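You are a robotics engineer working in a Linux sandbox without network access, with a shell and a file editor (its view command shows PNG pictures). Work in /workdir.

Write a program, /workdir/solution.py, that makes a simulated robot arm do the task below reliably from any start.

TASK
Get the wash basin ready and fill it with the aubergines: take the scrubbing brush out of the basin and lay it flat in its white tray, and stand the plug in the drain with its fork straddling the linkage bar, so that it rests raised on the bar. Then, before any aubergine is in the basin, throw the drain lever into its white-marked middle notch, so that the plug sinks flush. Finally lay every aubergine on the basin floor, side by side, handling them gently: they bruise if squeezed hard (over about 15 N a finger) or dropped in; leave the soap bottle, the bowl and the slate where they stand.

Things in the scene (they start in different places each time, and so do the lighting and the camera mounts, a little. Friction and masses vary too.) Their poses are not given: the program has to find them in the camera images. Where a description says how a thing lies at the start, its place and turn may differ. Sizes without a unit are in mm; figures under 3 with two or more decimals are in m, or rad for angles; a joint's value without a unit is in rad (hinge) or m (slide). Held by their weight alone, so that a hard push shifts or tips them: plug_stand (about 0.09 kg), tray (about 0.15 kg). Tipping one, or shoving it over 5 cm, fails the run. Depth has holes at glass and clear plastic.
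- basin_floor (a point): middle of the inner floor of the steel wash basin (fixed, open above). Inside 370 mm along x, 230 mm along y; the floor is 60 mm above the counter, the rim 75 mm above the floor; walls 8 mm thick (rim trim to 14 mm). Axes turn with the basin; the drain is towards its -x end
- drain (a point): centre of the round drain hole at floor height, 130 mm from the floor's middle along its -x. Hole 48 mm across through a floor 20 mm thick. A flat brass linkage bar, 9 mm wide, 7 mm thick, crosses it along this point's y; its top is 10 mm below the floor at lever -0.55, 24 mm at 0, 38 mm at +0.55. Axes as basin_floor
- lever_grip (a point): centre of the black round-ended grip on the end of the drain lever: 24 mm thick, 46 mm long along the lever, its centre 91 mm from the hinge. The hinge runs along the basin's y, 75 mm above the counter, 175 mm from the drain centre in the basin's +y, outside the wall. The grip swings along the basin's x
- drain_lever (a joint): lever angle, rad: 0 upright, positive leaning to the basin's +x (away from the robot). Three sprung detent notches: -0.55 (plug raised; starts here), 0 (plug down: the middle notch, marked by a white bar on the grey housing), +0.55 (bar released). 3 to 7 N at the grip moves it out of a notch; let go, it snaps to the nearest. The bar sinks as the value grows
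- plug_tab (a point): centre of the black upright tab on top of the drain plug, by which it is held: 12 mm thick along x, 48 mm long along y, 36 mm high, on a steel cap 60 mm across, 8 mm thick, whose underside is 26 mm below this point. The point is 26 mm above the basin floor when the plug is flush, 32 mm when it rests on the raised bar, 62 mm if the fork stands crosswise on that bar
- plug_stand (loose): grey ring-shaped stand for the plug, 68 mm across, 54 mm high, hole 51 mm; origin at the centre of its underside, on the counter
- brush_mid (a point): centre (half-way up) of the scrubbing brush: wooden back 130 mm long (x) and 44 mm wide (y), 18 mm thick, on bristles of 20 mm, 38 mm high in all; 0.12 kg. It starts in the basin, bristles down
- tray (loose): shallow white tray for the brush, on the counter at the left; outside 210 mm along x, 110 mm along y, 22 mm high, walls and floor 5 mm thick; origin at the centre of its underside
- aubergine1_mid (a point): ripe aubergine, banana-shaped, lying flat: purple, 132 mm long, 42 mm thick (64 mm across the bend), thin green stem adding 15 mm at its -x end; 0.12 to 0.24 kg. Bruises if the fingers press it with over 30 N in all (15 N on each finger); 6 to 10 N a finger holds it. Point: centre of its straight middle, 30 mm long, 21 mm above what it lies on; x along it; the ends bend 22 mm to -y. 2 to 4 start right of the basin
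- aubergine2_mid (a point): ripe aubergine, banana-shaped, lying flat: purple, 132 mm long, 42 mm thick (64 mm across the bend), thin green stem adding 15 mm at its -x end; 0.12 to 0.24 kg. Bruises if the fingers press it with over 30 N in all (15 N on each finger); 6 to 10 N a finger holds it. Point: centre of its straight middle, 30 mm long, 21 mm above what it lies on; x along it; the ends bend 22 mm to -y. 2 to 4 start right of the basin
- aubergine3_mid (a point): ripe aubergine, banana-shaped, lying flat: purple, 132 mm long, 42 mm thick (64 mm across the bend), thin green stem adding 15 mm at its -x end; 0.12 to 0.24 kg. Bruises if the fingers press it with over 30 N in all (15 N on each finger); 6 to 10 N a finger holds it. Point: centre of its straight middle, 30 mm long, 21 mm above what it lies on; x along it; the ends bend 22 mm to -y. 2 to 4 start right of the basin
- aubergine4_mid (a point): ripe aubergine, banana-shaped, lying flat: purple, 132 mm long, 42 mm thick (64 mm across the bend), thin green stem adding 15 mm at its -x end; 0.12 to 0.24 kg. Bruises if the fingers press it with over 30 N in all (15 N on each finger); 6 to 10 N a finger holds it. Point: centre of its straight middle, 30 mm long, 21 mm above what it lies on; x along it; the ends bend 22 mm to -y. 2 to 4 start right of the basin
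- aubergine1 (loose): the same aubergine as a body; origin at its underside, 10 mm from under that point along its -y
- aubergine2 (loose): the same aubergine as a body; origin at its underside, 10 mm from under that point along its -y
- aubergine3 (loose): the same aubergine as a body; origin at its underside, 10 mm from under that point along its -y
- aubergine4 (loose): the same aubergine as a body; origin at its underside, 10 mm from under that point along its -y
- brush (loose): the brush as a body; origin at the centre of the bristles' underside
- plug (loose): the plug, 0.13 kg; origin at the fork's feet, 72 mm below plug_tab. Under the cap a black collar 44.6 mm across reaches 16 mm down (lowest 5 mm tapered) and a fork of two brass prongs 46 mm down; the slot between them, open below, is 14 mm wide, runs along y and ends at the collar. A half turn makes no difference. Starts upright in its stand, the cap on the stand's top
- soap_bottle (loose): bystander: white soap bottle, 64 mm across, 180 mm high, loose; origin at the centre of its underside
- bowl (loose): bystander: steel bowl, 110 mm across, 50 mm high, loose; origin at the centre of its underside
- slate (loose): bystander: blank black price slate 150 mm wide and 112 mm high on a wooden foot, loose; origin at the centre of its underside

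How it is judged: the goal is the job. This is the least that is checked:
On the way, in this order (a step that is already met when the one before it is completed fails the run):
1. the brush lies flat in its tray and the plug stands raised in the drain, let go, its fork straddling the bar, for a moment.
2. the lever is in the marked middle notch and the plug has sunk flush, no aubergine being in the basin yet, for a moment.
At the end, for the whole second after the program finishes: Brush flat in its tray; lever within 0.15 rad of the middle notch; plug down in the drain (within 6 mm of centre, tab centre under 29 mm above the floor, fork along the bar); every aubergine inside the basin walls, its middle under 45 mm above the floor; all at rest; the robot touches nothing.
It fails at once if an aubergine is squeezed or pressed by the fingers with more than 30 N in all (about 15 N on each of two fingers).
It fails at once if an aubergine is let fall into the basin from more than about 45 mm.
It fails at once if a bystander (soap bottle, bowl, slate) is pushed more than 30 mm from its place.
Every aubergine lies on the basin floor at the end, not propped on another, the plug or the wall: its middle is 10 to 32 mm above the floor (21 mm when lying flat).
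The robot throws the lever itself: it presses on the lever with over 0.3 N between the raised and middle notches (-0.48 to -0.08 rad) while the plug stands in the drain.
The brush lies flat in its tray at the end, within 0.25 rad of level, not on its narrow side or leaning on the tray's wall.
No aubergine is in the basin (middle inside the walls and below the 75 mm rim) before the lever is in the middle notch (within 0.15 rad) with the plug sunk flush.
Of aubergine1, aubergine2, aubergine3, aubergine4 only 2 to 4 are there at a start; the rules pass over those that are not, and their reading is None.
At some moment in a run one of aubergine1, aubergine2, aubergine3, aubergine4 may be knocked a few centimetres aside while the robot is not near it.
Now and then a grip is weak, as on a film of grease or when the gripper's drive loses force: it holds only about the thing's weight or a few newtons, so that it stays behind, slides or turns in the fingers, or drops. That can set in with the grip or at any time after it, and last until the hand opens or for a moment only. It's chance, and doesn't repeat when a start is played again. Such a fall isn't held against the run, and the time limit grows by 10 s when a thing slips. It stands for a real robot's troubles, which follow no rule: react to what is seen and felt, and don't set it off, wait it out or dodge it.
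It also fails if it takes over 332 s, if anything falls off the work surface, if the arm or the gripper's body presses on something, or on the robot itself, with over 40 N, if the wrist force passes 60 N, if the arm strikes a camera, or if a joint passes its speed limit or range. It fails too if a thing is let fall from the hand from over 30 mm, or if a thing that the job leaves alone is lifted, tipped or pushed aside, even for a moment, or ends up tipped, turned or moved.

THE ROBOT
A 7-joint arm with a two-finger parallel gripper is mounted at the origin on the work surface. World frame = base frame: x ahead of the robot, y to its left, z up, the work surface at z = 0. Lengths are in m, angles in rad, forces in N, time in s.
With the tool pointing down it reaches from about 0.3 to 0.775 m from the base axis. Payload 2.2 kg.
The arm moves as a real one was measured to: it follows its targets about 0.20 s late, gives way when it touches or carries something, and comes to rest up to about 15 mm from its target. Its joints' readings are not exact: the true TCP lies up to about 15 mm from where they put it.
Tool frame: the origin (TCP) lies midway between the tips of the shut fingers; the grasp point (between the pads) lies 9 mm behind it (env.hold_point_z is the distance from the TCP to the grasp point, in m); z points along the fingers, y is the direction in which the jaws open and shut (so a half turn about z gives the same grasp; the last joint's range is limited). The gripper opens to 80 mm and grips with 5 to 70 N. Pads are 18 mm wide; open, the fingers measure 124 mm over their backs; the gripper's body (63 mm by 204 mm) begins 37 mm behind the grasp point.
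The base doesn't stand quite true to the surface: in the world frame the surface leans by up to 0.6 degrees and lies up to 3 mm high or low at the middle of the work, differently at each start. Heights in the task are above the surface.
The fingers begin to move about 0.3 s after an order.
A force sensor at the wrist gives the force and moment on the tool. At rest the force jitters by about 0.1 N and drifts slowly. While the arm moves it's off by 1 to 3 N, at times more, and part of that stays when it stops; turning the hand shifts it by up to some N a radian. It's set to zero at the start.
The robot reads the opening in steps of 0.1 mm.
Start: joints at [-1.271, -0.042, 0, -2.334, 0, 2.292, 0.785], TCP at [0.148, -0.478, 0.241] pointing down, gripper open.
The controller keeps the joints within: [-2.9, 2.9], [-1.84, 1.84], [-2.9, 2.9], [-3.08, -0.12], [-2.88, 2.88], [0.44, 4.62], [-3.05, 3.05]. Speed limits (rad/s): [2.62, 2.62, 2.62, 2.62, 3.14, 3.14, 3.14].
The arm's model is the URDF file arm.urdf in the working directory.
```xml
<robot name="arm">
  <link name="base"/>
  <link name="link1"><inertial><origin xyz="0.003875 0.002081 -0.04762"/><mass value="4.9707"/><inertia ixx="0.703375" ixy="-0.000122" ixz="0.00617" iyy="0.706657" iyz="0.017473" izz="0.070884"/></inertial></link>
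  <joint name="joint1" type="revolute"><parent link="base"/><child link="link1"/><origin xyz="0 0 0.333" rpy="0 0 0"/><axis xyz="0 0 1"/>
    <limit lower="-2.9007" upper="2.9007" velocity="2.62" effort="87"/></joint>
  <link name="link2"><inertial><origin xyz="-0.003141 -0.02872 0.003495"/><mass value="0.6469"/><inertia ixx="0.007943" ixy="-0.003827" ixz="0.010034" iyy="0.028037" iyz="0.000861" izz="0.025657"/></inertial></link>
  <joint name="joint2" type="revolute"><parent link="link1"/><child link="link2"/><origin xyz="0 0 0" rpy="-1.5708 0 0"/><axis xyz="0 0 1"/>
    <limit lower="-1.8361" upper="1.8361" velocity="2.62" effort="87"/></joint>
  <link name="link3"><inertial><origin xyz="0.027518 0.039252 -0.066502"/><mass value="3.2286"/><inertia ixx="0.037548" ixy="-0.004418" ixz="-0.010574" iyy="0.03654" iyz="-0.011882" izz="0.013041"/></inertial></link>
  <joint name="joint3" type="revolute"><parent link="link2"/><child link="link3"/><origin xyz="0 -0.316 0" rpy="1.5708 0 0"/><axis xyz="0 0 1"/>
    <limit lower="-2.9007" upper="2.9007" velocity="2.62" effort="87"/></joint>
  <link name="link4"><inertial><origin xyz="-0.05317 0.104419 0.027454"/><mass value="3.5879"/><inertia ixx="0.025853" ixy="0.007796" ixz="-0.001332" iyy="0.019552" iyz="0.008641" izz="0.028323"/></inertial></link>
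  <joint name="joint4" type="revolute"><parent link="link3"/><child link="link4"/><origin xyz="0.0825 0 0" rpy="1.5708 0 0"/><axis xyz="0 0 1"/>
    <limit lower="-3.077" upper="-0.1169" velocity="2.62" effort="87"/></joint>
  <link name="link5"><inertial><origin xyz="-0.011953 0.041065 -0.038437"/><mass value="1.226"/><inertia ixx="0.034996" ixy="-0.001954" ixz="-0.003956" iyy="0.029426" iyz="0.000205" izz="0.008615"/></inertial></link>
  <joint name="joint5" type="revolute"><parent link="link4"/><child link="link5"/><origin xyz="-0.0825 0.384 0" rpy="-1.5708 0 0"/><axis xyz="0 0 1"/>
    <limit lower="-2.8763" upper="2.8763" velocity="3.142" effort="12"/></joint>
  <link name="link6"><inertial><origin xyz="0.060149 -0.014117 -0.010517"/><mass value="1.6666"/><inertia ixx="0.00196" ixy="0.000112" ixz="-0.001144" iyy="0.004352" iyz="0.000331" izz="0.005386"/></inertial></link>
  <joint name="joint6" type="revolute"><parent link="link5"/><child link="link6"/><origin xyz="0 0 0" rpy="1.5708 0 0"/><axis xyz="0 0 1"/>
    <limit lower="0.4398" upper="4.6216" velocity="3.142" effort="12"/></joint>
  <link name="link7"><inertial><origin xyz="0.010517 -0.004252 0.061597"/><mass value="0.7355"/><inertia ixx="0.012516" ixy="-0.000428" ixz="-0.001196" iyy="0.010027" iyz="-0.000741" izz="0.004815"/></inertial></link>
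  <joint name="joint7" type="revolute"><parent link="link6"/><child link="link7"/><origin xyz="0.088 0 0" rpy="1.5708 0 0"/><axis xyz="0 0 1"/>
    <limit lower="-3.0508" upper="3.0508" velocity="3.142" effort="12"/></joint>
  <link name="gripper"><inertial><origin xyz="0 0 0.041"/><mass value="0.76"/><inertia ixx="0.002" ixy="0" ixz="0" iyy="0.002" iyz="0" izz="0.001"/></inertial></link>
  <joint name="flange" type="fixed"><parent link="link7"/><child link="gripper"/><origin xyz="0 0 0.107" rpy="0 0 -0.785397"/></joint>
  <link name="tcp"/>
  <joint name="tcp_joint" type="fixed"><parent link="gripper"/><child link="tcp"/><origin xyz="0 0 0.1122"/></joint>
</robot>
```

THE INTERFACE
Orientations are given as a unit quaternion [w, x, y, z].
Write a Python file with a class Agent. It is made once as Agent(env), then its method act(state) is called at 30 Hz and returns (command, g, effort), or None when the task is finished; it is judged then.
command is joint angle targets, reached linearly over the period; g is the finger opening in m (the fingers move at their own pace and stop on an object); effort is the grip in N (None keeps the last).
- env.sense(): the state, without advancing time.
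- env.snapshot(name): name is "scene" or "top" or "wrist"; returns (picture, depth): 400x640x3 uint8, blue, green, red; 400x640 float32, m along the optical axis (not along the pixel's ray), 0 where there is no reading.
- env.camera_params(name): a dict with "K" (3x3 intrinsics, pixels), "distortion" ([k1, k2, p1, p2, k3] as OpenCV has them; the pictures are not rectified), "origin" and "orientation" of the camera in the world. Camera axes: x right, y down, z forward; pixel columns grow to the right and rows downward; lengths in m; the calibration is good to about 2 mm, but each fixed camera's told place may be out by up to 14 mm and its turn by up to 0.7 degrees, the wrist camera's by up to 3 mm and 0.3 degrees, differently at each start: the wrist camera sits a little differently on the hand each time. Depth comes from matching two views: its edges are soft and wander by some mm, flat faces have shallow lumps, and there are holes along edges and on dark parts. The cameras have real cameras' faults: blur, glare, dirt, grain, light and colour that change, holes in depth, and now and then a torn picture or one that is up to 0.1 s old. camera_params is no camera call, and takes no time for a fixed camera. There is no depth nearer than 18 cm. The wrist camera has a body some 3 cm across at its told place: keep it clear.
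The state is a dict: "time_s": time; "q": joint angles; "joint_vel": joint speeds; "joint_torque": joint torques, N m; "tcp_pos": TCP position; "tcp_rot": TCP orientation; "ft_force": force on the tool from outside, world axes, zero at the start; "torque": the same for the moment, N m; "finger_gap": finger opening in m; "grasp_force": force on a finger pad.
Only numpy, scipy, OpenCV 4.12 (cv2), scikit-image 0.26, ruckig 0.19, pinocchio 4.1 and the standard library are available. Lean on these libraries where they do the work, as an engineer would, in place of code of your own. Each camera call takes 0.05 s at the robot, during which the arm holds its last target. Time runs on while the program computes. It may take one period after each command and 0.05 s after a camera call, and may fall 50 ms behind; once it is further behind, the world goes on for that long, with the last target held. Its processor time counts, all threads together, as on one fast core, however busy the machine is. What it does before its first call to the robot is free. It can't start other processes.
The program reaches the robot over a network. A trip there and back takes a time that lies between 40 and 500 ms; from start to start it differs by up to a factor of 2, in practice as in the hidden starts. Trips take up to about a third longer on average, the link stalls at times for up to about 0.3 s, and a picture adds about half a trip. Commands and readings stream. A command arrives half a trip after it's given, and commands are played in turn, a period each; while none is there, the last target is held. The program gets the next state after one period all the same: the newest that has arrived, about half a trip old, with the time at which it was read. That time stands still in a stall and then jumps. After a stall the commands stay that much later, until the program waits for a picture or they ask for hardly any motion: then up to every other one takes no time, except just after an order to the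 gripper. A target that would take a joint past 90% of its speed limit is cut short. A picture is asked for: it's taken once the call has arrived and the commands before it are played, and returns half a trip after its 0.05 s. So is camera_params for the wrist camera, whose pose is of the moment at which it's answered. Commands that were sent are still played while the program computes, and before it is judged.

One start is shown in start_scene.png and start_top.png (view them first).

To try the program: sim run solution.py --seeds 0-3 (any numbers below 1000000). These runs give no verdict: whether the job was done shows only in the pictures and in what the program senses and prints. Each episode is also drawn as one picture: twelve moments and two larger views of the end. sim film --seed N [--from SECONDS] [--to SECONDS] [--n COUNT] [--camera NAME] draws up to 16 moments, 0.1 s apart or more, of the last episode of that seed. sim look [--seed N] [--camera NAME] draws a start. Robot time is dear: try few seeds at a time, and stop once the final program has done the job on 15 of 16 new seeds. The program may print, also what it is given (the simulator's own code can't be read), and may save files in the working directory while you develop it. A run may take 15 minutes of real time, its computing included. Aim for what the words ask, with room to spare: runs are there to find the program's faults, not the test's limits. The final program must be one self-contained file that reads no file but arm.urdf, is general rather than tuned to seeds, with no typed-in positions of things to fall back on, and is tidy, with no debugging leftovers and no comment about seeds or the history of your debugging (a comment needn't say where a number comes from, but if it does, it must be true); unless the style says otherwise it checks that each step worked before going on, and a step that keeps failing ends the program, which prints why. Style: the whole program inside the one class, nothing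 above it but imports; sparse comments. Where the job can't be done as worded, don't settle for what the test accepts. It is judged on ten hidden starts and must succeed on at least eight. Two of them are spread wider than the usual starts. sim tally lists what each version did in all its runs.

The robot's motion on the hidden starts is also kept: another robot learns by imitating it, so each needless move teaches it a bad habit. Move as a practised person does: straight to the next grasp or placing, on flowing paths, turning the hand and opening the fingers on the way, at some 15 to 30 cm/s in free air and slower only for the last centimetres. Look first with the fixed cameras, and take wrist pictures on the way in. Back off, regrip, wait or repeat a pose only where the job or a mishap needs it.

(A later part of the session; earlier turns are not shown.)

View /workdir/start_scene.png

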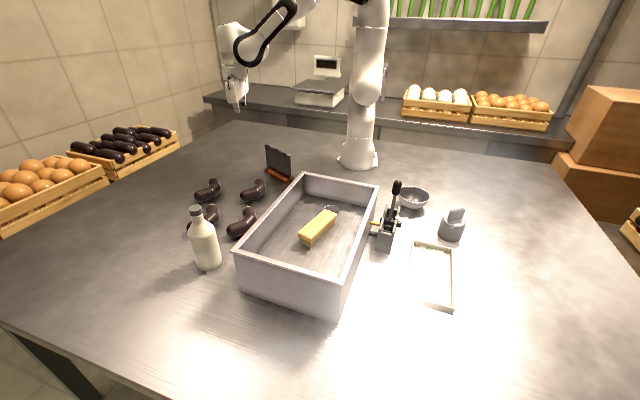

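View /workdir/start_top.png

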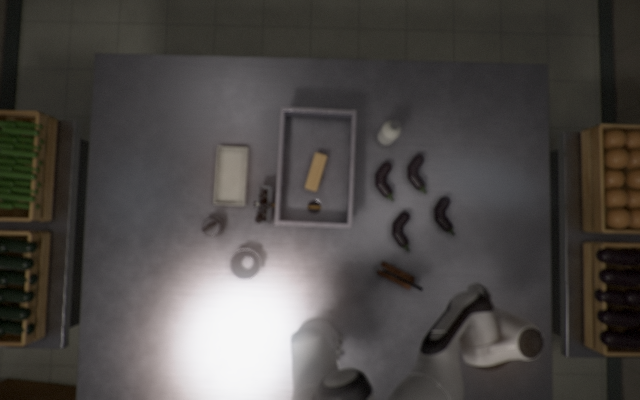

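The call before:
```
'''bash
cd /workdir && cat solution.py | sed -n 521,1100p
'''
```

```text
            grasp = np.r_[spot[:2] + shift[:2], point[2] - 0.025, spot[2], 0, 0]
            rooms = [self._clearance(grasp + [0, 0, 0, 0, 0, roll], others, 0.06) for roll in (0, -0.2, 0.2)]
            return min(max(rooms), 0.012)

        shifts = [length * np.array([np.cos(a), np.sin(a), 0]) for length in (0.04, 0.07)
                  for a in spot[2] + np.pi / 4 * np.array([2, 6, 1, 3, 5, 7, 0, 4])]
        shift = max(shifts, key=room_after)
        presses = (np.array([*point, yaw, pitch, 0]) for pitch in (0, -0.2, 0.2, -0.35, 0.35, -0.5, 0.5)
                   for yaw in self._yaws(spot[2] + np.pi / 2, spot))
        press, room = self._roomiest(presses, np.vstack([others, others - shift]), 0.055, 0.005)
        if room < 0 or room_after(shift) < 0:
            raise self.Failure("a thing lies where the hand can neither grasp nor slide it")
        self.opening = 0.055
        pressed = self._lifted(press, -0.011)
        yield from self._move(self._route(self._lifted(press, 0.1)) + self._descent(pressed), touch=6)
        yield from self._move([(pressed + [*(1.15 * shift), 0, 0, 0], 0.06)], yielding=True)

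    def _lost(self):
        return self.held is not None and self.state["finger_gap"] < self.held.gap - 0.009

    def _reaching(self, point, bite, yaw, pitch, roll):
        pose = np.array([*point, yaw, pitch, roll])
        pose[:3] += bite * self._rotation(pose)[:, 2]
        return pose

    def _roomiest(self, poses, obstacles, opening, enough):
        """The first pose with enough room, or else the one with the most."""
        best = None, -np.inf
        for pose in poses:
            if best[0] is None:
                obstacles = obstacles[np.hypot(*(obstacles[:, :2] - pose[:2]).T) < 0.19]
            room = self._clearance(pose, obstacles, opening) if self._in_reach(pose) else -1.0
            if room > best[1]:
                best = pose, room
            if room >= enough:
                break
        return best

    def _clearance(self, pose, obstacles, opening):
        """Least distance from fingers, body, camera and wrist to the obstacles while coming down."""
        rotation = self._rotation(pose)
        local = (obstacles - pose[:3]) @ rotation
        local = np.vstack([local - lift * rotation[2] for lift in (0, 0.025, 0.06)]).astype(np.float32)
        x, y, z = local[:, 0], abs(local[:, 1]), local[:, 2]
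        boxes = (((0, opening / 2 + 0.009, -0.023), (0.0105, 0.009, 0.023)),
                 ((0, 0, -0.086), (0.0315, 0.102, 0.04)),
                 ((0.07, 0, -0.093), (0.017, 0.021, 0.017)),
                 ((0, 0, -0.2), (0.05, 0.05, 0.08)))
        return min(np.max([abs(x - c[0]) - h[0], abs(y - c[1]) - h[1], abs(z - c[2]) - h[2]], axis=0).min(initial=1.0)
                   for c, h in boxes)

    def _obstacles(self, view=None, target=None):
        points = self._out_of(self.basin, self.standing)
        if view is not None:
            raised = view.points[view.points[:, 2] > self._support(view.points) + 0.012]
            raised = raised[abs(self._box(self._into(self.basin, raised), *self.BASIN_HALF) - 0.005) > 0.011]
            points = np.vstack([points, self._thinned(raised, 0.007)])
        return points if target is None else points[~target(points)]

    def _yaws(self, yaw, xy, near=None):
        """The half turns of yaw that the last joint reaches at xy, the nearest first."""
        bearing = np.arctan2(xy[1], xy[0])
        near = self.pose[3] if near is None else near
        turns = [yaw + k * np.pi for k in range(-3, 4)]
        return sorted((t for t in turns if -2.0 < t - bearing < 3.5), key=lambda t: abs(t - near))

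    def _nearest_yaw(self, yaw, xy, near=None):
        return self._yaws(yaw, xy, near)[0]

    # ---- motion

    def _travel(self, goal, opening=None):
        """Go to a viewpoint, or as near as the arm reaches; False if the load did not come along."""
        goal = np.array(goal, float)
        while not self._in_reach(goal):
            goal[:2] *= 0.99
        for _ in range(2):
            outcome = yield from self._move(self._route(goal), opening)
            if outcome != "blocked":
                return outcome == "done"
            self._note("the hand is caught on something")
            if self.held is not None:
                yield from self._put_back()
                return False
            yield from self._move([(self._lifted(self.pose, 0.04), 0.06)])
        raise self.Failure("the hand keeps running into something")

    def _in_reach(self, pose):
        wrist = pose[:3] - 0.219 * self._rotation(pose)[:, 2]
        return np.hypot(np.hypot(*wrist[:2]) - 0.088, wrist[2] - 0.333) < 0.703

    def _safe_height(self, xy):
        radius, hang = (self.held.radius, self.held.hang) if self.held else (0.06, 0.0)
        points = self._obstacles()
        distance = np.hypot(*(points[:, :2] - xy).T)
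        under_load = points[distance < radius + 0.015, 2].max(initial=self._support([*xy, 0]) + 0.045) + hang
        under_body = points[distance < 0.12, 2].max(initial=0.0) - 0.046
        return max(under_load, under_body) + 0.025

    def _route(self, goal):
        """Straight up until clear, then the shortest arch over whatever stands in between."""
        start = self.pose
        shares = np.linspace(0, 1, 13)
        heights = [self._safe_height(start[:2] + s * (goal - start)[:2]) for s in shares]
        heights[0] = max(heights[0], start[2], self._support(start[:3]) + 0.11)
        heights[-1] = max(heights[-1] - 0.015, goal[2])
        route = []
        if heights[0] > start[2] + 0.01:
            route.append((self._lifted(start, heights[0] - start[2]), self.NEAR if self.held else 0.22))
        i = 0
        while i < len(shares) - 1:
            i = max(range(i + 1, len(shares)), key=lambda j, i=i: (heights[j] - heights[i]) / (j - i) + 1e-6 * j)
            pose = start + shares[i] * (goal - start)
            pose[2] = heights[i]
            route.append((pose, self.FAST))
        return route + [(goal, self.NEAR)]

    def _descent(self, goal):
        return [(self._lifted(goal, 0.014), self.NEAR), (goal, self.SLOW)]

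    @staticmethod
    def _lifted(pose, height):
        return pose + [0, 0, height, 0, 0, 0]

    def _move(self, route, opening=None, touch=None, close=False, yielding=False, until_below=None):
        """Follow (pose, speed) legs with rounded corners, and tell how that ended.

        The fingers take the opening once the hand is clear, or close as it arrives. A force
        above touch ends the last leg. A yielding move does not correct its misses.
        """
        poses = np.array([self.pose] + [pose for pose, _ in route])
        steps = np.diff(poses, axis=0)
        durations = np.max([np.linalg.norm(steps[:, :3], axis=1) / [speed for _, speed in route],
                            abs(steps[:, 3]) / 1.4, abs(steps[:, 4:]).max(axis=1) / 0.7], axis=0)
        times = np.r_[0, np.cumsum(durations + 1e-9)]
        kernel = np.convolve(np.ones(11), np.ones(5)) / 55
        window = deque([self.pose] * len(kernel), maxlen=len(kernel))
        forces = []
        outcome, end = "done", times[-1]
        for step in itertools.count(1):
            time = step * self.DT
            if time > end + len(kernel) * self.DT:
                break
            window.append([np.interp(min(time, end), times, column) for column in poses.T])
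            if opening is not None and outcome == "done" and (time > times[1] or steps[0, :2].any()):
                self.opening = opening
            if close and time > end + (len(kernel) - 6) * self.DT:
                self.opening = 0.0
            forces.append(self.state["ft_force"])
            force = np.linalg.norm(np.median(forces[-3:], axis=0) - np.median(forces[-60:], axis=0))
            yield self._servo(kernel @ np.array(window), correct=force < 4 and not yielding)
            if outcome == "done" and self._lost():
                self._note("it slipped from the fingers")
                outcome, end = "lost", min(time, end)
                self.lost_at, self.held, self.opening = self._measured(), None, self.OPEN
            if until_below is not None and self._measured()[2] < until_below:
                return "dropped"
            if force > 20:
                self._give_way()
                return "lost" if outcome == "lost" else "blocked"
            if touch and force > touch and time > times[-2] - 0.3 and outcome == "done":
                return "touched"
        return outcome

    def _give_way(self):
        self.pose = self._measured()
        self.q, self.speed = self._solve(self._tcp()), np.zeros(7)

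    def _hold(self, seconds):
        for _ in range(round(seconds / self.DT)):
            yield self._servo(self.pose, correct=False)

    def _settle(self):
        for _ in range(20):
            if abs(self.state["joint_vel"]).max() < 0.06 and np.linalg.norm((self._measured() - self.pose)[:3]) < 0.012:
                break
            yield self._servo(self.pose, correct=False)

    def _servo(self, pose, correct=True):
        """Joint targets for this pose, led by what damping, inertia, friction and load will take."""
        self.pose = np.array(pose)
        goal = self.level * self._placement(self.pose)
        self.recent.append(goal)
        if correct:
            self._correct_trim()
        q = self._solve(goal)
        speed = (q - self.q) / self.DT
        acceleration = np.clip((speed - self.speed) / self.DT, -3, 3)
        self.q, self.speed = q, speed
        jacobian = pin.computeFrameJacobian(self.model, self.data, q, self.hand_id, pin.LOCAL_WORLD_ALIGNED)
        torque = ((self.JOINT_D + jacobian.T @ self.HAND_D @ jacobian) @ speed
                  + self.FRICTION * np.tanh(speed / 0.012)
                  + pin.rnea(self.model, self.data, q, speed, acceleration)
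                  - pin.computeGeneralizedGravity(self.model, self.data, q)
                  + jacobian[2] * (self.held.weight if self.held else 0.0))
        lead = np.linalg.solve(self.JOINT_K + jacobian.T @ self.HAND_K @ jacobian, torque)
        return np.clip(q + lead, self.model.lowerPositionLimit + 0.04, self.model.upperPositionLimit - 0.04)

    def _correct_trim(self):
        """Integrate the miss across the recent path, which does not depend on the link's delay."""
        tcp = self._tcp()
        scale = np.array([1, 1, 1, 0.15, 0.15, 0.15])
        misses = scale * np.array([np.r_[goal.translation - tcp.translation, pin.log3(goal.rotation @ tcp.rotation.T)]
                                   for goal in self.recent])[:-2]
        if len(misses) < 2:
            return
        legs = np.diff(misses, axis=0)
        shares = np.clip(-(misses[:-1] * legs).sum(axis=1) / ((legs ** 2).sum(axis=1) + 1e-12), 0, 1)
        nearest = min(misses[:-1] + shares[:, None] * legs, key=np.linalg.norm)
        gain = 2.0 / (1 + (np.linalg.norm(legs[-4:, :3], axis=1).mean() / self.DT / 0.2) ** 2)
        self.trim = np.clip(scale * self.trim + gain * self.DT * np.clip(nearest, -0.005, 0.005), -0.012, 0.012) / scale

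    def _solve(self, goal):
        position, rotation = goal.translation + self.trim[:3], pin.exp3(self.trim[3:]) @ goal.rotation
        q = self.q.copy()
        posture = -0.05 * min(abs(self.speed).max(), 0.6) * q * [0, 0, 1, 0, 0, 0, 0]
        for _ in range(3):
            jacobian = pin.computeFrameJacobian(self.model, self.data, q, self.tcp_id, pin.LOCAL_WORLD_ALIGNED)
            tcp = pin.updateFramePlacement(self.model, self.data, self.tcp_id)
            error = np.r_[position - tcp.translation, pin.log3(rotation @ tcp.rotation.T)] - jacobian @ posture
            q += posture + jacobian.T @ np.linalg.solve(jacobian @ jacobian.T + 1e-4 * np.eye(6), error)
            posture = np.zeros(7)
        return q

    def _tcp(self):
        return pin.SE3(self._matrix(self.state["tcp_rot"]), np.array(self.state["tcp_pos"], float))

    def _measured(self):
        return self._pose(self.level.inverse() * self._tcp(), self.pose[3])

    @staticmethod
    def _matrix(quaternion):
        return Rotation.from_quat(np.roll(quaternion, -1)).as_matrix()

    @staticmethod
    def _rotation(pose):
        return pin.rpy.rpyToMatrix(pose[5] + np.pi, pose[4], pose[3])

    def _placement(self, pose):
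        return pin.SE3(self._rotation(pose), pose[:3])

    @staticmethod
    def _pose(placement, near=0.0):
        roll, pitch, yaw = pin.rpy.matrixToRpy(placement.rotation * [1, -1, -1])
        return np.array([*placement.translation, near + (yaw - near + np.pi) % (2 * np.pi) - np.pi, pitch, roll])

    # ---- cameras

    def _survey(self):
        wrist = self.env.camera_params("wrist")
        self.state = self.env.sense()
        self.mount = self._tcp().inverse() * self._told(wrist)
        self.lens = np.array(wrist["K"])
        self._make_rays("wrist", wrist)
        self.start_holes = self.env.snapshot("wrist")[1] == 0
        for attempt in range(self.TRIES):
            try:
                return self._find_things()
            except self.Failure:
                if attempt == self.TRIES - 1:
                    raise

    def _find_things(self):
        self.basin = None
        top, scene = self._register("top"), self._register("scene")
        both = np.vstack([top, scene])
        local = self._into(self.basin, both)
        tall = local[(local[:, 2] > 0.058) & (self._box(local, *self.BASIN_HALF) > 0.025)]
        self.standing = np.vstack([self._thinned(tall, 0.008), self._basin_shell()])
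        self.brush = self._to_basin(self._find_brush(top[self._support(top) > 0]))
        left = scene[self._into(self.basin, scene)[:, 1] > self.BASIN_HALF[1] + 0.01]
        tray, score = self._match(left, lambda p: abs(self._box(p, 0.1025, 0.0525)) - 0.005, (0.011, 0.03),
                                  self.basin[2] + np.arange(-0.8, 0.8, 0.05))
        if score < 0.4:
            raise self.Failure("cannot find the tray")
        self.tray = self._to_basin(tray)
        self.plug = self._to_basin(self._find_plug(both[local[:, 1] > self.BASIN_HALF[1]]))
        self.aubergines = self._aubergines_outside(both)
        if len(self.aubergines) < 2:
            raise self.Failure("cannot find the aubergines")

    def _told(self, params):
        return pin.SE3(self._matrix(params["orientation"]), np.array(params["origin"], float))

    def _make_rays(self, name, params):
        pixels = np.mgrid[:400, :640][::-1].reshape(2, -1).T.astype(np.float32)
        flat = cv2.undistortPoints(pixels[:, None], np.array(params["K"]), np.array(params["distortion"]))
        self.rays[name] = np.dstack([flat.reshape(400, 640, 2), np.ones((400, 640), np.float32)])

    def _cloud(self, name, depth, camera, stride):
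        """Points, and which of them lie off the soft edges of the depth picture."""
        spread = cv2.morphologyEx(cv2.medianBlur(depth, 3), cv2.MORPH_GRADIENT, np.ones((3, 3), np.uint8))
        spread, depth = spread[::stride, ::stride], depth[::stride, ::stride]
< truncated lines 294-305 >
...a on the counter and tie it to the basin's rim."""
        params = self.env.camera_params(name)
        if name not in self.rays:
            self._make_rays(name, params)
        camera = self._told(params)
        points = self._fixed_cloud(name, camera)
        level = self._levelling(points[::8], 0.0, (0.5, 0.0), 0.006).inverse()
        points = points @ level.rotation.T + level.translation
        if self.basin is None:
            guess, score = self._match(points, lambda p: self._box(p, 0.196, 0.126), (0.04, 0.16),
                                       np.arange(-0.8, 0.8, 0.08), cell=0.01)
            if score < 0.5:
                raise self.Failure("cannot find the basin")
        else:
            guess = self.basin
        rim = points[abs(points[:, 2] - 0.135) < 0.018]
        for gate in (0.04, 0.015):
            near = rim[abs(self._box(self._into(guess, rim), 0.189, 0.119)) < gate]
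            if len(near) < 100:
                raise self.Failure("cannot find the basin's rim")
            guess = least_squares(lambda s: self._box(self._into(s, near), 0.189, 0.119), guess,
                                  loss="soft_l1", f_scale=0.004, x_scale=[1, 1, 5], max_nfev=12).x
        if self.basin is None:
            self.basin = guess
        self.fixed[name] = level * camera, guess
        return self._out_of(self.basin, self._into(guess, points))

    def _fixed_points(self, name):
        camera, basin = self.fixed[name]
        return self._out_of(self.basin, self._into(basin, self._fixed_cloud(name, camera)))

    def _levelling(self, points, support, pivot, tolerance):
        """Placement of the levelled frame, from points that mostly lie on their support."""
        height = points[:, 2] - support
        counts, edges = np.histogram(height, np.arange(-0.04, 0.04, 0.002))
        plane = np.array([0, 0, edges[np.argmax(np.convolve(counts, np.ones(5), "same"))] + 0.001])
        terms = np.c_[points[:, :2] - pivot, np.ones(len(points))]
        for gate in (0.012, 0.008, 0.005, 0.003, 0.002):
            on = abs(height - terms @ plane) < max(gate, tolerance)
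            if on.sum() < 200:
                raise self.Failure("cannot see the counter")
            plane = np.linalg.lstsq(terms[on], height[on], rcond=None)[0]
        rotation = pin.exp3(np.array([plane[1], -plane[0], 0.0]))
        return pin.SE3(rotation, np.array([*pivot, plane[2]]) - rotation @ [*pivot, 0])

    def _sight(self, finder, *args):
        for _ in range(3):
            view = yield from self._look()
            seen = finder(view, *args)
            if seen is not None:
                break
        return view, seen

    def _look(self):
        """A wrist picture at rest, on which the working frame is levelled anew."""
        yield from self._settle()
        for attempt in range(self.TRIES):
            before = self._tcp()
            depth = self.env.snapshot("wrist")[1]
            self.state = self.env.sense()
            drift = pin.log6(before.inverse() * self._tcp()).vector * [1, 1, 1, 0.2, 0.2, 0.2]
            if np.linalg.norm(drift) > 0.003 and attempt < self.TRIES - 1:
                continue
            if self.start_holes is not None:
                self._calibrate_mount((depth == 0) & self.start_holes)
                self.start_holes = None
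            camera = self._tcp() * self.mount
            points, solid = self._cloud("wrist", depth, camera, 2)
            sample = points[solid][::5]
            sample = sample[abs(self._box(self._into(self.basin, sample), *self.BASIN_HALF)) > 0.02]
            try:
                level = self._levelling(sample, self._support(sample), self.state["tcp_pos"][:2], 0.002)
                break
            except self.Failure:
                if attempt == self.TRIES - 1:
                    raise
        self.pose = self._pose(level.inverse() * self.level * self._placement(self.pose), self.pose[3])
        self.level = level
        points = (points - level.translation) @ level.rotation
        return SimpleNamespace(points=points[solid], raw=points, camera=level.inverse() * camera)

    def _calibrate_mount(self, holes):
        """The open fingers are too near to have depth; their outline tells how the camera sits."""
        mask = cv2.morphologyEx(holes.astype(np.uint8), cv2.MORPH_OPEN, np.ones((7, 7), np.uint8))[270:]
        reach, rows = [], []
        for half in (mask[:, 309::-1], mask[:, 310:]):
            inner = np.where(half.any(axis=1), half.argmax(axis=1), 200)
            edge = int(np.percentile(inner[50:], 15))
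            row = np.sort(half[:, edge + 18:edge + 55].argmax(axis=0))[8:-8].mean()
            reach.append(np.sort(inner[int(row) + 10:int(row) + 60])[5:35].mean())
            rows.append(row + 270)
        column, spread, row = self.FINGER_PIXELS
        centre = self.lens[:2, 2]
        scale = (sum(reach) + 1) / spread
        seen = np.array([309.5 + (reach[1] - reach[0]) / 2, np.mean(rows)])
        across = ((column, row) - centre - (seen - centre) / scale) / self.lens[0, 0]
        shift = self.FINGER_RANGE * np.r_[across, 1 - 1 / scale]
        if np.linalg.norm(shift) < 0.006:
            self.mount = self.mount * pin.SE3(np.eye(3), shift)

    def _rescan(self, where=None):
        """Rise above where something was last lost or let go, and look with every camera."""
        if where is None:
            where = self.pose if self.lost_at is None else self.lost_at
        self.lost_at = None
        over_basin = bool(self._support(where[:3]))
        goal = [*where[:2], 0.25, self.pose[3], 0, 0]
        if over_basin:
            # The camera looks back past the fingers, so it sees the whole floor from a little ahead.
            middle = self._from_basin([0, 0, np.pi / 2])
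            yaw = self._nearest_yaw(middle[2], middle)
            goal = [*self._out_of([*middle[:2], yaw], [0.025, 0, 0.29]), yaw, 0, 0]
        yield from self._travel(goal, self.OPEN)
        view = yield from self._look()
        points = np.vstack([view.points[::2], self._fixed_points("top"), self._fixed_points("scene")])
        return SimpleNamespace(view=view, points=points, over_basin=over_basin)

    # ---- finding things

    def _match(self, points, outline, band, yaws, cell=0.004, count=None):
        """Best spot, and its score up to 1, for an outline filled with heights in the band."""
        height = (points[:, 2] - (0 if self.basin is None else self._support(points))).astype(np.float32)
        hits = points[(height > band[0]) & (height < band[1]), :2]
        if len(hits) < 10:
            return (None, 0.0) if count is None else []
        ticks = np.arange(-0.26, 0.26, 0.005)
        probe = np.stack(np.meshgrid(ticks, ticks, indexing="ij"), -1)
        size = int(np.linalg.norm(probe[outline(probe) < 0.016], axis=1).max() / cell) + 1
        corner = hits.min(axis=0) - 0.02
        shape = ((hits.max(axis=0) + 0.02 - corner) / cell).astype(int) + 1
        cells = np.round((points[:, :2] - corner) / cell).astype(int)
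        on = (cells >= 0).all(axis=1) & (cells[:, 0] < shape[0]) & (cells[:, 1] < shape[1])
        tops = np.full(shape.prod(), -1, np.float32)
        np.maximum.at(tops, cells[on] @ [shape[1], 1], height[on])
        tops = tops.reshape(shape)
        known = (tops > -1).astype(np.float32)
        votes = known * np.where((tops > band[0]) & (tops < band[1]), 1, -1).astype(np.float32)
        votes += (1 - known) * cv2.blur(votes, (3, 3)) / np.maximum(cv2.blur(known, (3, 3)), 0.1)
        votes = np.pad(votes, size, constant_values=-0.5)
        ticks = cell * np.arange(-size, size + 1)
        grid = np.stack(np.meshgrid(ticks, ticks, 0, indexing="ij"), -1).reshape(-1, 3)
        scores = []
        for yaw in yaws:
            distance = outline(self._into([0, 0, yaw], grid)).reshape(len(ticks), -1)
            inside, around = distance < 0, (distance > 0.005) & (distance < 0.016)
            template = 0.65 * inside / inside.sum() - 0.35 * around / around.sum()
            scores.append(cv2.matchTemplate(votes, template.astype(np.float32), cv2.TM_CCORR))
        scores, found = np.array(scores), []
        for _ in range(count or 1):
            k, i, j = np.unravel_index(scores.argmax(), scores.shape)
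            found.append((np.r_[corner + cell * np.array([i, j]), yaws[k]], scores[k, i, j]))
            span = int(0.034 / cell)
            scores[:, max(i - span, 0):i + span + 1, max(j - span, 0):j + span + 1] = -1
        return found[0] if count is None else found

    def _fit_outline(self, view, outline, spot, level, hole=False):
        """Fit the edge of a flat face at a known height, beyond which the depth falls away."""
        eye = view.camera.translation
        points = view.raw[(view.raw[:, 2] < level + 0.005) & (np.hypot(*(view.raw[:, :2] - spot[:2]).T) < 0.12)]
        flat = eye + (points - eye) * ((level - eye[2]) / (points[:, 2] - eye[2]))[:, None]
        inside = (points[:, 2] < level - 0.003) == hole

        def miss(x):
            share = expit(-2 * (outline(self._into(x, edge)) - x[3]) / soft)
            return np.r_[share - label, x[2] - spot[2], 500 * x[3]]

        # The fourth unknown lets soft depth edges grow or shrink the outline.
        x = np.r_[spot, 0]
        for soft in (0.003, 0.001):
            near = abs(outline(self._into(x, flat)) - x[3]) < 4 * soft
            edge, label = flat[near], inside[near]
            if min(label.sum(), (~label).sum()) < 12:
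                return None
            x = least_squares(miss, x, x_scale=[1, 1, 30, 1], max_nfev=10).x
        return x[:3] if np.mean(abs(miss(x)) > 0.5) < 0.2 and abs(x[3]) < 0.004 else None

    def _refine_basin(self, view):
        walls = view.points[abs(view.points[:, 2] - self.FLOOR - 0.05) < 0.014]
        for gate in (0.015, 0.004):
            near = walls[abs(self._box(self._into(self.basin, walls), *self.BASIN_HALF)) < gate][::3]
            if len(near) < 40:
                return
            self.basin = least_squares(
                lambda s: np.r_[self._box(self._into(s, near), *self.BASIN_HALF), (s - self.basin) * [2, 2, 0.5]],
                self.basin, loss="soft_l1", f_scale=0.001, x_scale=[1, 1, 5], max_nfev=12).x

    def _sight_drain(self, view):
        self._refine_basin(view)
        drain = self._fit_outline(view, lambda p: np.hypot(p[:, 0], p[:, 1]) - 0.024, self._drain(), self.FLOOR, True)
        return None if drain is None else np.r_[drain[:2], self.basin[2]]

    def _find_brush(self, points):
        spot, score = self._match(points, self._brush_outline, (0.027, 0.054), np.arange(0, np.pi, 0.15))
        if score < 0.5:
            raise self.Failure("cannot find the brush")
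        return spot

    def _sight_brush(self, view, near):
        points = view.points[np.hypot(*(view.points[:, :2] - near[:2]).T) < 0.13]
        spot, score = self._match(points, self._brush_outline, (0.027, 0.054), near[2] + np.arange(-0.3, 0.31, 0.06))
        if score < 0.5:
            return None
        top = np.median(points[self._brush_outline(self._into(spot, points)) < -0.006, 2])
        spot = self._fit_outline(view, self._brush_outline, spot, top)
        return None if spot is None else SimpleNamespace(spot=spot, top=top)

    def _find_plug(self, points):
        spot, score = self._match(points, lambda p: np.hypot(p[..., 0], p[..., 1]) - 0.031, (0.048, 0.108), [0.0])
        if score < 0.55:
            raise self.Failure("cannot find the plug standing anywhere")
        near = points[np.hypot(*(points[:, :2] - spot[:2]).T) < 0.035]
        tab = near[near[:, 2] > np.percentile(near[:, 2], 97) - 0.012]
        return np.r_[spot[:2], self._long_axis(tab)]

    def _sight_tab(self, view, near):
        points = view.points[np.hypot(*(view.points[:, :2] - near[:2]).T) < 0.04]
        if len(points) < 100:
            return None
        face = points[points[:, 2] > np.sort(points[:, 2])[-15] - 0.005]
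        top = np.median(face[:, 2])
        spot = self._fit_outline(view, lambda p: self._box(p, 0.024, 0.006),
                                 np.r_[face[:, :2].mean(axis=0), self._long_axis(face)], top)
        return None if spot is None else SimpleNamespace(spot=spot, top=top)

    def _match_aubergines(self, points, count):
        yaws = np.arange(-np.pi, np.pi, 0.2)
        matches = self._match(points, self._aubergine_outline, (0.018, 0.062), yaws, count=count)
        return [spot for spot, score in matches if score > 0.62]

    def _find_aubergines(self, points):
        """Each one found is flattened out of the points, which frees the outline of its neighbours."""
        points = points[self._box(self._into(self._drain(), points), 0.012, 0.028) > 0]
        rest, found = points.copy(), []
        while len(found) < 5:
            fits = filter(None, (self._fit_aubergine(points, spot) for spot in self._match_aubergines(rest, 3)))
            seen = next((fit for fit in fits if not any(self._overlap(fit, other) for other in found)), None)
            if seen is None:
                break
            found.append(seen)
            rest[self._aubergine_outline(self._into(seen.spot, rest)) < 0.001, 2] = self._support(seen.spot)
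        return found

    def _overlap(self, one, other):
        spine = self._out_of(one.spot, [[0, 0, 0], [0.04, -0.018, 0], [-0.04, -0.018, 0]])
        apart = self._aubergine_outline(self._into(other.spot, spine)).min() + self.RADIUS
        return np.hypot(apart, 2 * (one.height - other.height)) < 0.024

    def _sight_aubergine(self, view, near):
        points = view.points[np.hypot(*(view.points[:, :2] - near[:2]).T) < 0.16]
        spots = sorted(self._match_aubergines(points, 3), key=lambda spot: np.hypot(*(spot - near)[:2]))
        return next(filter(None, (self._fit_aubergine(points, spot) for spot in spots)), None)

    def _fit_aubergine(self, points, spot):
        def miss(x):
            local = self._into(x, skin)
            above = local[:, 2] - x[3] - local[:, :2] @ x[4:]
            return np.r_[np.hypot(self._aubergine_outline(local) + self.RADIUS, above) - self.RADIUS, 0.005 * x[4:]]

        support = self._support(spot)
        points = points[(points[:, 2] > support + 0.02) & (points[:, 2] < support + 0.085)]
        x = np.r_[spot, support + self.RADIUS, 0, 0]
        for gate in (0.006, 0.002):
            skin = points[self._aubergine_outline(self._into(x, points)) < gate]
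            if len(skin) < 60:
                return None
            skin = skin[::len(skin) // 500 + 1]
            x = least_squares(miss, x, loss="cauchy", f_scale=0.002, x_scale=[1, 1, 25, 1, 25, 50], max_nfev=10).x
        if np.median(abs(miss(x))) > 0.004:
            return None
        return SimpleNamespace(spot=x[:3], height=max(x[3], support + self.RADIUS), slope=abs(x[4]))

    # ---- geometry

    @staticmethod
    def _into(spot, points):
        cos, sin = np.cos(spot[2]), np.sin(spot[2])
```

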